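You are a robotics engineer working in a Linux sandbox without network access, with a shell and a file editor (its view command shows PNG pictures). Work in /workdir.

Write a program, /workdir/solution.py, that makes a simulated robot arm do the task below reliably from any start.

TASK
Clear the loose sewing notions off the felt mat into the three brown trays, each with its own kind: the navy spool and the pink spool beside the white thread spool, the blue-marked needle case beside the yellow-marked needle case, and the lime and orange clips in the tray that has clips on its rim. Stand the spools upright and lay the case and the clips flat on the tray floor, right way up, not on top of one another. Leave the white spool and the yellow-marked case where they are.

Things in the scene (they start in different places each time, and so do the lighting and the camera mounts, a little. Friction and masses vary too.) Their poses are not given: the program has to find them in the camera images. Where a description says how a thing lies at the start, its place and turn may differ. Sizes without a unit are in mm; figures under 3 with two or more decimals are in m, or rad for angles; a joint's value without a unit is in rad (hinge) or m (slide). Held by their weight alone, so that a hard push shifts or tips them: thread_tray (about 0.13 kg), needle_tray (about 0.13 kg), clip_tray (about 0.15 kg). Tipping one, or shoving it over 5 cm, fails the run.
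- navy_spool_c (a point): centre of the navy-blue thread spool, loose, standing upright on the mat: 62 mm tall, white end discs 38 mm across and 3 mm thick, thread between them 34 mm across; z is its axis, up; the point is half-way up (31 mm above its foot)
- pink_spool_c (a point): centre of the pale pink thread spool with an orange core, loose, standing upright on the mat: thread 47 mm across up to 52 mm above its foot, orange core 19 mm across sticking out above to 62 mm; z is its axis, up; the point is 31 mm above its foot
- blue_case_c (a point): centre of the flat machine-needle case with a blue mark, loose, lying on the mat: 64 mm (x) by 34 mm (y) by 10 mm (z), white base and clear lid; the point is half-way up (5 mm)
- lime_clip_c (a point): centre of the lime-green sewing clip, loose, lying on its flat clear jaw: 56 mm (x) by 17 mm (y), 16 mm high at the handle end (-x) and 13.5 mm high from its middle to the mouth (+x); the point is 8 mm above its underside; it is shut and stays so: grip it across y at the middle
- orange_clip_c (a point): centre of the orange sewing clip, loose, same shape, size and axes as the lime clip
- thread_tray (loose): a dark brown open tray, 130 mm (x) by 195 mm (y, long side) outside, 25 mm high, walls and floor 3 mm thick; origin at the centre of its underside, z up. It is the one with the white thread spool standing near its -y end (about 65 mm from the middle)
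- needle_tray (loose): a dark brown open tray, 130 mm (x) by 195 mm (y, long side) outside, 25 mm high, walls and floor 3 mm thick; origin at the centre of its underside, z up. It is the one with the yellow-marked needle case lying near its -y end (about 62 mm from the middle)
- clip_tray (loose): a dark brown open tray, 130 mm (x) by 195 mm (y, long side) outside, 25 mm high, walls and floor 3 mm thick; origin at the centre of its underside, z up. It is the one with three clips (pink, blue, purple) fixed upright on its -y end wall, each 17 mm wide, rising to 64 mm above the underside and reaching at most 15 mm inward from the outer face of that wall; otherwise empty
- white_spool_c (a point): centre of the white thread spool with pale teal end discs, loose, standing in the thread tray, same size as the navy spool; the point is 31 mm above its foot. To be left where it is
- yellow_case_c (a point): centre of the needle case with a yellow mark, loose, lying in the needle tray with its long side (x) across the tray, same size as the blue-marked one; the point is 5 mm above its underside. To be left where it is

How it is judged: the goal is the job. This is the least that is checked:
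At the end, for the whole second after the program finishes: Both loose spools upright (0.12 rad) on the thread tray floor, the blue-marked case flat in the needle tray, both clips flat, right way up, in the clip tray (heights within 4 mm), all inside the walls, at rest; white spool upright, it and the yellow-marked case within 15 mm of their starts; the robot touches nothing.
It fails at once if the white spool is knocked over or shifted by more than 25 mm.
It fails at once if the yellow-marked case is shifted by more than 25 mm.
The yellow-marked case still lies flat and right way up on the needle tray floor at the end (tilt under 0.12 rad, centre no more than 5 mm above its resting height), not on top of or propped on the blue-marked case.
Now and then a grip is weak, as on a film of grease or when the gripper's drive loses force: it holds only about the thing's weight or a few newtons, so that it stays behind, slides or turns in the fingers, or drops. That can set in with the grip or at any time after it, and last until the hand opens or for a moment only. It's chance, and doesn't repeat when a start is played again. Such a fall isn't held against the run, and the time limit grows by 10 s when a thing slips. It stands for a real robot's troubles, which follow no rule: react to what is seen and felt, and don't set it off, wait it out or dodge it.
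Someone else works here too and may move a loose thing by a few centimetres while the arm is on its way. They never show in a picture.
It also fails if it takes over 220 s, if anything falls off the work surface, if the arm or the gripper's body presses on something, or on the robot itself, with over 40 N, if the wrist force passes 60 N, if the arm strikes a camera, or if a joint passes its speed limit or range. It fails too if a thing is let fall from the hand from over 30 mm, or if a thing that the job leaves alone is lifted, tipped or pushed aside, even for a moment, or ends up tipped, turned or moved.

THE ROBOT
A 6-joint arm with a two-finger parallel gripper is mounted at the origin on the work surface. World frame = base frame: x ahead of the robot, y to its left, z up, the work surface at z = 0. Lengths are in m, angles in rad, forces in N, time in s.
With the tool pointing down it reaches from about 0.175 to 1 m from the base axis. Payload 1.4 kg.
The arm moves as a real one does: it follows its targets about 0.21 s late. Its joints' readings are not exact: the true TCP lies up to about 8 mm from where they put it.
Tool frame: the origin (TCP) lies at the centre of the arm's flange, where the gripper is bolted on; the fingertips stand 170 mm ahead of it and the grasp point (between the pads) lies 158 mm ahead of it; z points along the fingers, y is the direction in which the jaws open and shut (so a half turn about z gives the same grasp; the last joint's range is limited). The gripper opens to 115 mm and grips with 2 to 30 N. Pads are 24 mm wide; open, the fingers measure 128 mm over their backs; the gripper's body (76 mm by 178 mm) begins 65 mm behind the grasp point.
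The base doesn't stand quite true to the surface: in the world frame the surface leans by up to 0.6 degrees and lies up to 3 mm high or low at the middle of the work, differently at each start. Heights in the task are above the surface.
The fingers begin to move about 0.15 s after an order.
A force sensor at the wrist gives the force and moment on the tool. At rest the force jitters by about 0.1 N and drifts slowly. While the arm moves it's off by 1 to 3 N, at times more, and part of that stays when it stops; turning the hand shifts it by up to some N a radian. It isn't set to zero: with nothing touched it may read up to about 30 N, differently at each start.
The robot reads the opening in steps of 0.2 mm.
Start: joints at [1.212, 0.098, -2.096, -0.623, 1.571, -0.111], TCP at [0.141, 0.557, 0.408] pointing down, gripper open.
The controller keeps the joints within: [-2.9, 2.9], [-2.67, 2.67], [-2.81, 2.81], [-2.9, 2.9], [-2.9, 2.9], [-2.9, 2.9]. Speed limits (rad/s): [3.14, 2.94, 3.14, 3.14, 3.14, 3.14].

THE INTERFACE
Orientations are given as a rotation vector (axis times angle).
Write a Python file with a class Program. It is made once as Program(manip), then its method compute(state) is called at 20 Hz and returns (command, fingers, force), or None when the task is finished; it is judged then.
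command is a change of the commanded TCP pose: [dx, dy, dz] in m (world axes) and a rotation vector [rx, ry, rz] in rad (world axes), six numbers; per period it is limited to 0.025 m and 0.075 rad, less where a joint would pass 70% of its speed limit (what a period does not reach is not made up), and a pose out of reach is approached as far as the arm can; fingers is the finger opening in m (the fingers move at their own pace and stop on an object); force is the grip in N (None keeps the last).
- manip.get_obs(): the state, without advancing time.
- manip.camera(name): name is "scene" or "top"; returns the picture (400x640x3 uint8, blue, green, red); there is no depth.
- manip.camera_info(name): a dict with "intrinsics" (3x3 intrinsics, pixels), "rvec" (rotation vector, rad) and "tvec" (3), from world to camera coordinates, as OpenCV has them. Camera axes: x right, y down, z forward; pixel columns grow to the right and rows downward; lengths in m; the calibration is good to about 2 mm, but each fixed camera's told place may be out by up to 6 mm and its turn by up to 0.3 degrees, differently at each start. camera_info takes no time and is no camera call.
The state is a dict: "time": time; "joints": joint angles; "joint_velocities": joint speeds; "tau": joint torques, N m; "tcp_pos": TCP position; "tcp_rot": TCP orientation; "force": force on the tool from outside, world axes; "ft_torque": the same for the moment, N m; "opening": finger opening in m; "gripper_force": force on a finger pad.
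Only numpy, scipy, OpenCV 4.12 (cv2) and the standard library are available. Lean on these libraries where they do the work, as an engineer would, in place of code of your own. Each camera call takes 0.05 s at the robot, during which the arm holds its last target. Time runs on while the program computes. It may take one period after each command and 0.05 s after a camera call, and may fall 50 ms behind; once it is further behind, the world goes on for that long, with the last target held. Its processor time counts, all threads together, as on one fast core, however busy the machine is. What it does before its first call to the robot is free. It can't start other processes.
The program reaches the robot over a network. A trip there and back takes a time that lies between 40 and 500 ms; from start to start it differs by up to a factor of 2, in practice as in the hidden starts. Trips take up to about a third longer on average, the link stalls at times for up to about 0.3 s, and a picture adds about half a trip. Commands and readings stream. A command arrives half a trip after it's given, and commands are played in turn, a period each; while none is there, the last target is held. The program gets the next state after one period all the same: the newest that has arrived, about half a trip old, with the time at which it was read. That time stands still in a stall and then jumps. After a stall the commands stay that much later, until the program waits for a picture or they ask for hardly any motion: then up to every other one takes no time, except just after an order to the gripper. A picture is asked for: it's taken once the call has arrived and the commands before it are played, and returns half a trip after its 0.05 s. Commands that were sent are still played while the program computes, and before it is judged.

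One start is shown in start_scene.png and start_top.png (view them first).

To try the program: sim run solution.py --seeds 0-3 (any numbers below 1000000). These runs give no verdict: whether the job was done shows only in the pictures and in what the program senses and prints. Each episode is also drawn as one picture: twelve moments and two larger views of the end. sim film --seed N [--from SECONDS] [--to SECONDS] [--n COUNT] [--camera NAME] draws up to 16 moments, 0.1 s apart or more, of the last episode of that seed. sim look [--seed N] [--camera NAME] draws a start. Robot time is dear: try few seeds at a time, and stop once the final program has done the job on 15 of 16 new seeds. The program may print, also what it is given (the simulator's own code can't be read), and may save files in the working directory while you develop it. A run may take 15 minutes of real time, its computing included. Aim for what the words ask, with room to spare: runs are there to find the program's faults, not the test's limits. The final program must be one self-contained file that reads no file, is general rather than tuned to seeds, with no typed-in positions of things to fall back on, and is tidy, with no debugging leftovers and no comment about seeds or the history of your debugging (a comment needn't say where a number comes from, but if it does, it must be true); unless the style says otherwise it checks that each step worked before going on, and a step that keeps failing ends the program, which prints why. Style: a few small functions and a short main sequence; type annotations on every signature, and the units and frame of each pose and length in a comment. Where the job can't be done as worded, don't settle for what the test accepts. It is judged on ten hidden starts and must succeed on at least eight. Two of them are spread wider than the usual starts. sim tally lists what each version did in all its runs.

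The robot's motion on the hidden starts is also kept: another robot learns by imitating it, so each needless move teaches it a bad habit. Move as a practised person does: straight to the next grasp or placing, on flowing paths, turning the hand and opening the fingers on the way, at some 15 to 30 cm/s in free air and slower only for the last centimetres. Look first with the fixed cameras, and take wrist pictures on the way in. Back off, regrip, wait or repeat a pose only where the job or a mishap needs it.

View /workdir/start_scene.png

View /workdir/start_top.png

```bash
cd /workdir; ls -la; sim --help; sim run --help; sim look --help; sim film --help; nproc; python3 -V
```

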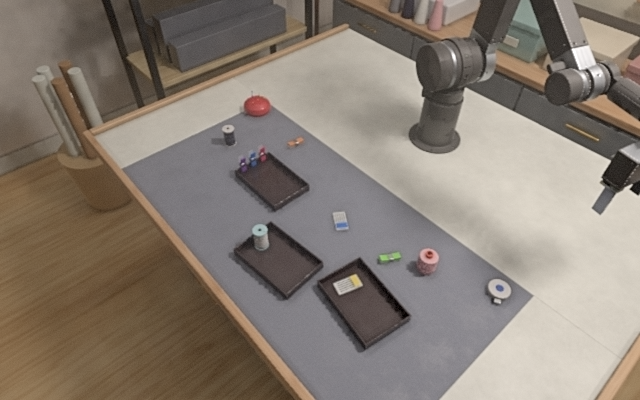

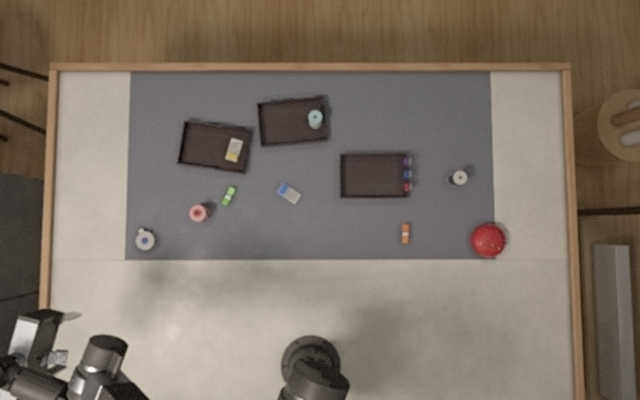

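```text
total 660
drwxr-xr-x  3 agent agent   4096 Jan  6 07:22 .
drwxr-xr-x 23 root  root    4096 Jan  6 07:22 ..
drwxr-xr-x  2 agent agent   4096 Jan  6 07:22 pics
-rw-r--r--  1 agent agent 350979 Jan  1  1970 start_scene.png
-rw-r--r--  1 agent agent 308840 Jan  1  1970 start_top.png
usage: sim [-h] {run,look,film,tally} ...

positional arguments:
  {run,look,film,tally}

options:
  -h, --help            show this help message and exit
usage: sim run [-h] [--seeds SEEDS] [--film] program

positional arguments:
  program

options:
  -h, --help     show this help message and exit
  --seeds SEEDS
  --film
usage: sim look [-h] [--seed SEED] [--camera CAMERA]

options:
  -h, --help       show this help message and exit
  --seed SEED
  --camera CAMERA
usage: sim film [-h] [--seed SEED] [--from START] [--to STOP] [--n N]
                [--camera CAMERA]

options:
  -h, --help       show this help message and exit
  --seed SEED
  --from START
  --to STOP
  --n N
  --camera CAMERA
4
Python 3.13.15
```

```bash
cd /workdir; sim look --seed 1; sim look --seed 1 --camera top; ls -la pics; cat > probe.py <<'E'
import numpy as np, cv2, pickle, time, os, glob
class Program:
    def __init__(s, m): s.m=m; s.n=0
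    def compute(s, st):
        m=s.m
        d={'state':st}
        for c in ('scene','top'):
            d[c]=[m.camera(c) for _ in range(3)]; d[c+'_info']=m.camera_info(c)
        k=len(glob.glob('data/p*.pkl'))
        pickle.dump(d,open('data/p%03d.pkl'%k,'wb'))
        print(k, st, d['scene_info'], d['top_info'], m.get_obs()['time'])
        return None
E
mkdir -p data; time sim run probe.py --seeds 0-1; ls data pics; python3 -c "import cv2,scipy,matplotlib; print(cv2.__version__)"
```

```text
picture: /workdir/pics/look_1.png
picture: /workdir/pics/look_2.png
total 664
drwxr-xr-x 2 agent agent   4096 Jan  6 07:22 .
drwxr-xr-x 3 agent agent   4096 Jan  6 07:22 ..
-rw-r--r-- 1 agent agent 360791 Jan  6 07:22 look_1.png
-rw-r--r-- 1 agent agent 305535 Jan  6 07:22 look_2.png
seed 0: ran (3.5 s)
  peaks (forces smoothed over 0.04 s; joint_speed as a share of its limit): {'wrist_N': 0.03, 'joint_speed': 0.0}
  printed:
    0 {'time': 0.0, 'joints': array([ 1.21159718,  0.09791882, -2.09572144, -0.62243365,  1.57079946,
           -0.11140818]), 'joint_velocities': array([ 0.00150658, -0.00100794, -0.00331858, -0.00205822, -0.00298642,
           -0.00013699]), 'tau': array([-4.10979608e-03, -2.13960748e+01,  1.51034660e+01, -2.27397143e+00,
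           -2.61205365e-04,  3.12538735e-03]), 'tcp_pos': array([0.14102851, 0.55742331, 0.4082386 ]), 'tcp_rot': array([ 2.47876941e+00,  1.92976048e+00, -5.51921818e-04]), 'force': array([  5.5717536 ,  10.72288337, -17.9617204 ]), 'ft_torque': array([ 0.28559727, -0.34796359, -0.11772412]), 'gripper_force': 0.0, 'opening': 0.11511600000000001} {'intrinsics': array([[448.35543467,   0.        , 317.0721078 ],
           [  0.        , 448.35543467, 190.77929656],
           [  0.        ,   0.        ,   1.        ]]), 'rvec': array([ 0.96220464,  2.52159977, -0.97575596]), 'tvec': array([ 0.36573054, -0.20498579,  1.50293149])} {'intrinsics': array([[412.22835816,   0.        , 319.06345995],
           [  0.        , 412.22835816, 195.04859072],
           [  0.        ,   0.        ,   1.        ]]), 'rvec': array([ 2.17015544, -2.18647381,  0.08529288]), 'tvec': array([-0.01611901,  0.5094153 ,  1.15480942])} 2.1
seed 1: ran (5.22 s)
  peaks (forces smoothed over 0.04 s; joint_speed as a share of its limit): {'wrist_N': 0.02, 'joint_speed': 0.0}
  printed:
    1 {'time': 0.0, 'joints': array([ 1.21160568,  0.09792225, -2.0957267 , -0.62243514,  1.57080258,
           -0.11139792]), 'joint_velocities': array([-0.0004741 ,  0.00060874, -0.00251337, -0.00012029,  0.00365278,
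            0.00250834]), 'tau': array([-1.55964110e-01, -2.11740541e+01,  1.51877441e+01, -2.27975133e+00,
            4.43241014e-03,  7.10998005e-03]), 'tcp_pos': array([0.14102327, 0.55742356, 0.4082341 ]), 'tcp_rot': array([ 2.47877023e+00,  1.92975760e+00, -5.64133653e-04]), 'force': array([  1.60067527, -10.2124751 ,  -4.63140371]), 'ft_torque': array([-0.10767462,  0.03928249, -0.10375663]), 'gripper_force': 0.0, 'opening': 0.11511600000000001} {'intrinsics': array([[448.35543467,   0.        , 317.0721078 ],
           [  0.        , 448.35543467, 190.77929656],
           [  0.        ,   0.        ,   1.        ]]), 'rvec': array([ 0.98852386,  2.49154647, -0.98725766]), 'tvec': array([ 0.35673516, -0.21732544,  1.47339302])} {'intrinsics': array([[412.22835816,   0.        , 319.06345995],
           [  0.        , 412.22835816, 195.04859072],
           [  0.        ,   0.        ,   1.        ]]), 'rvec': array([ 2.15712325, -2.20179356,  0.08968909]), 'tvec': array([0.00338015, 0.5031466 , 1.17482195])} 3.7167
2 run
data:
p000.pkl
p001.pkl

pics:
look_1.png
look_2.png

real	0m3.811s
user	0m0.028s
sys	0m0.005s
Traceback (most recent call last):
  File "<string>", line 1, in <module>
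    import cv2,scipy,matplotlib; print(cv2.__version__)
    ^^^^^^^^^^^^^^^^^^^^^^^^^^^
ModuleNotFoundError: No module named 'matplotlib'
```

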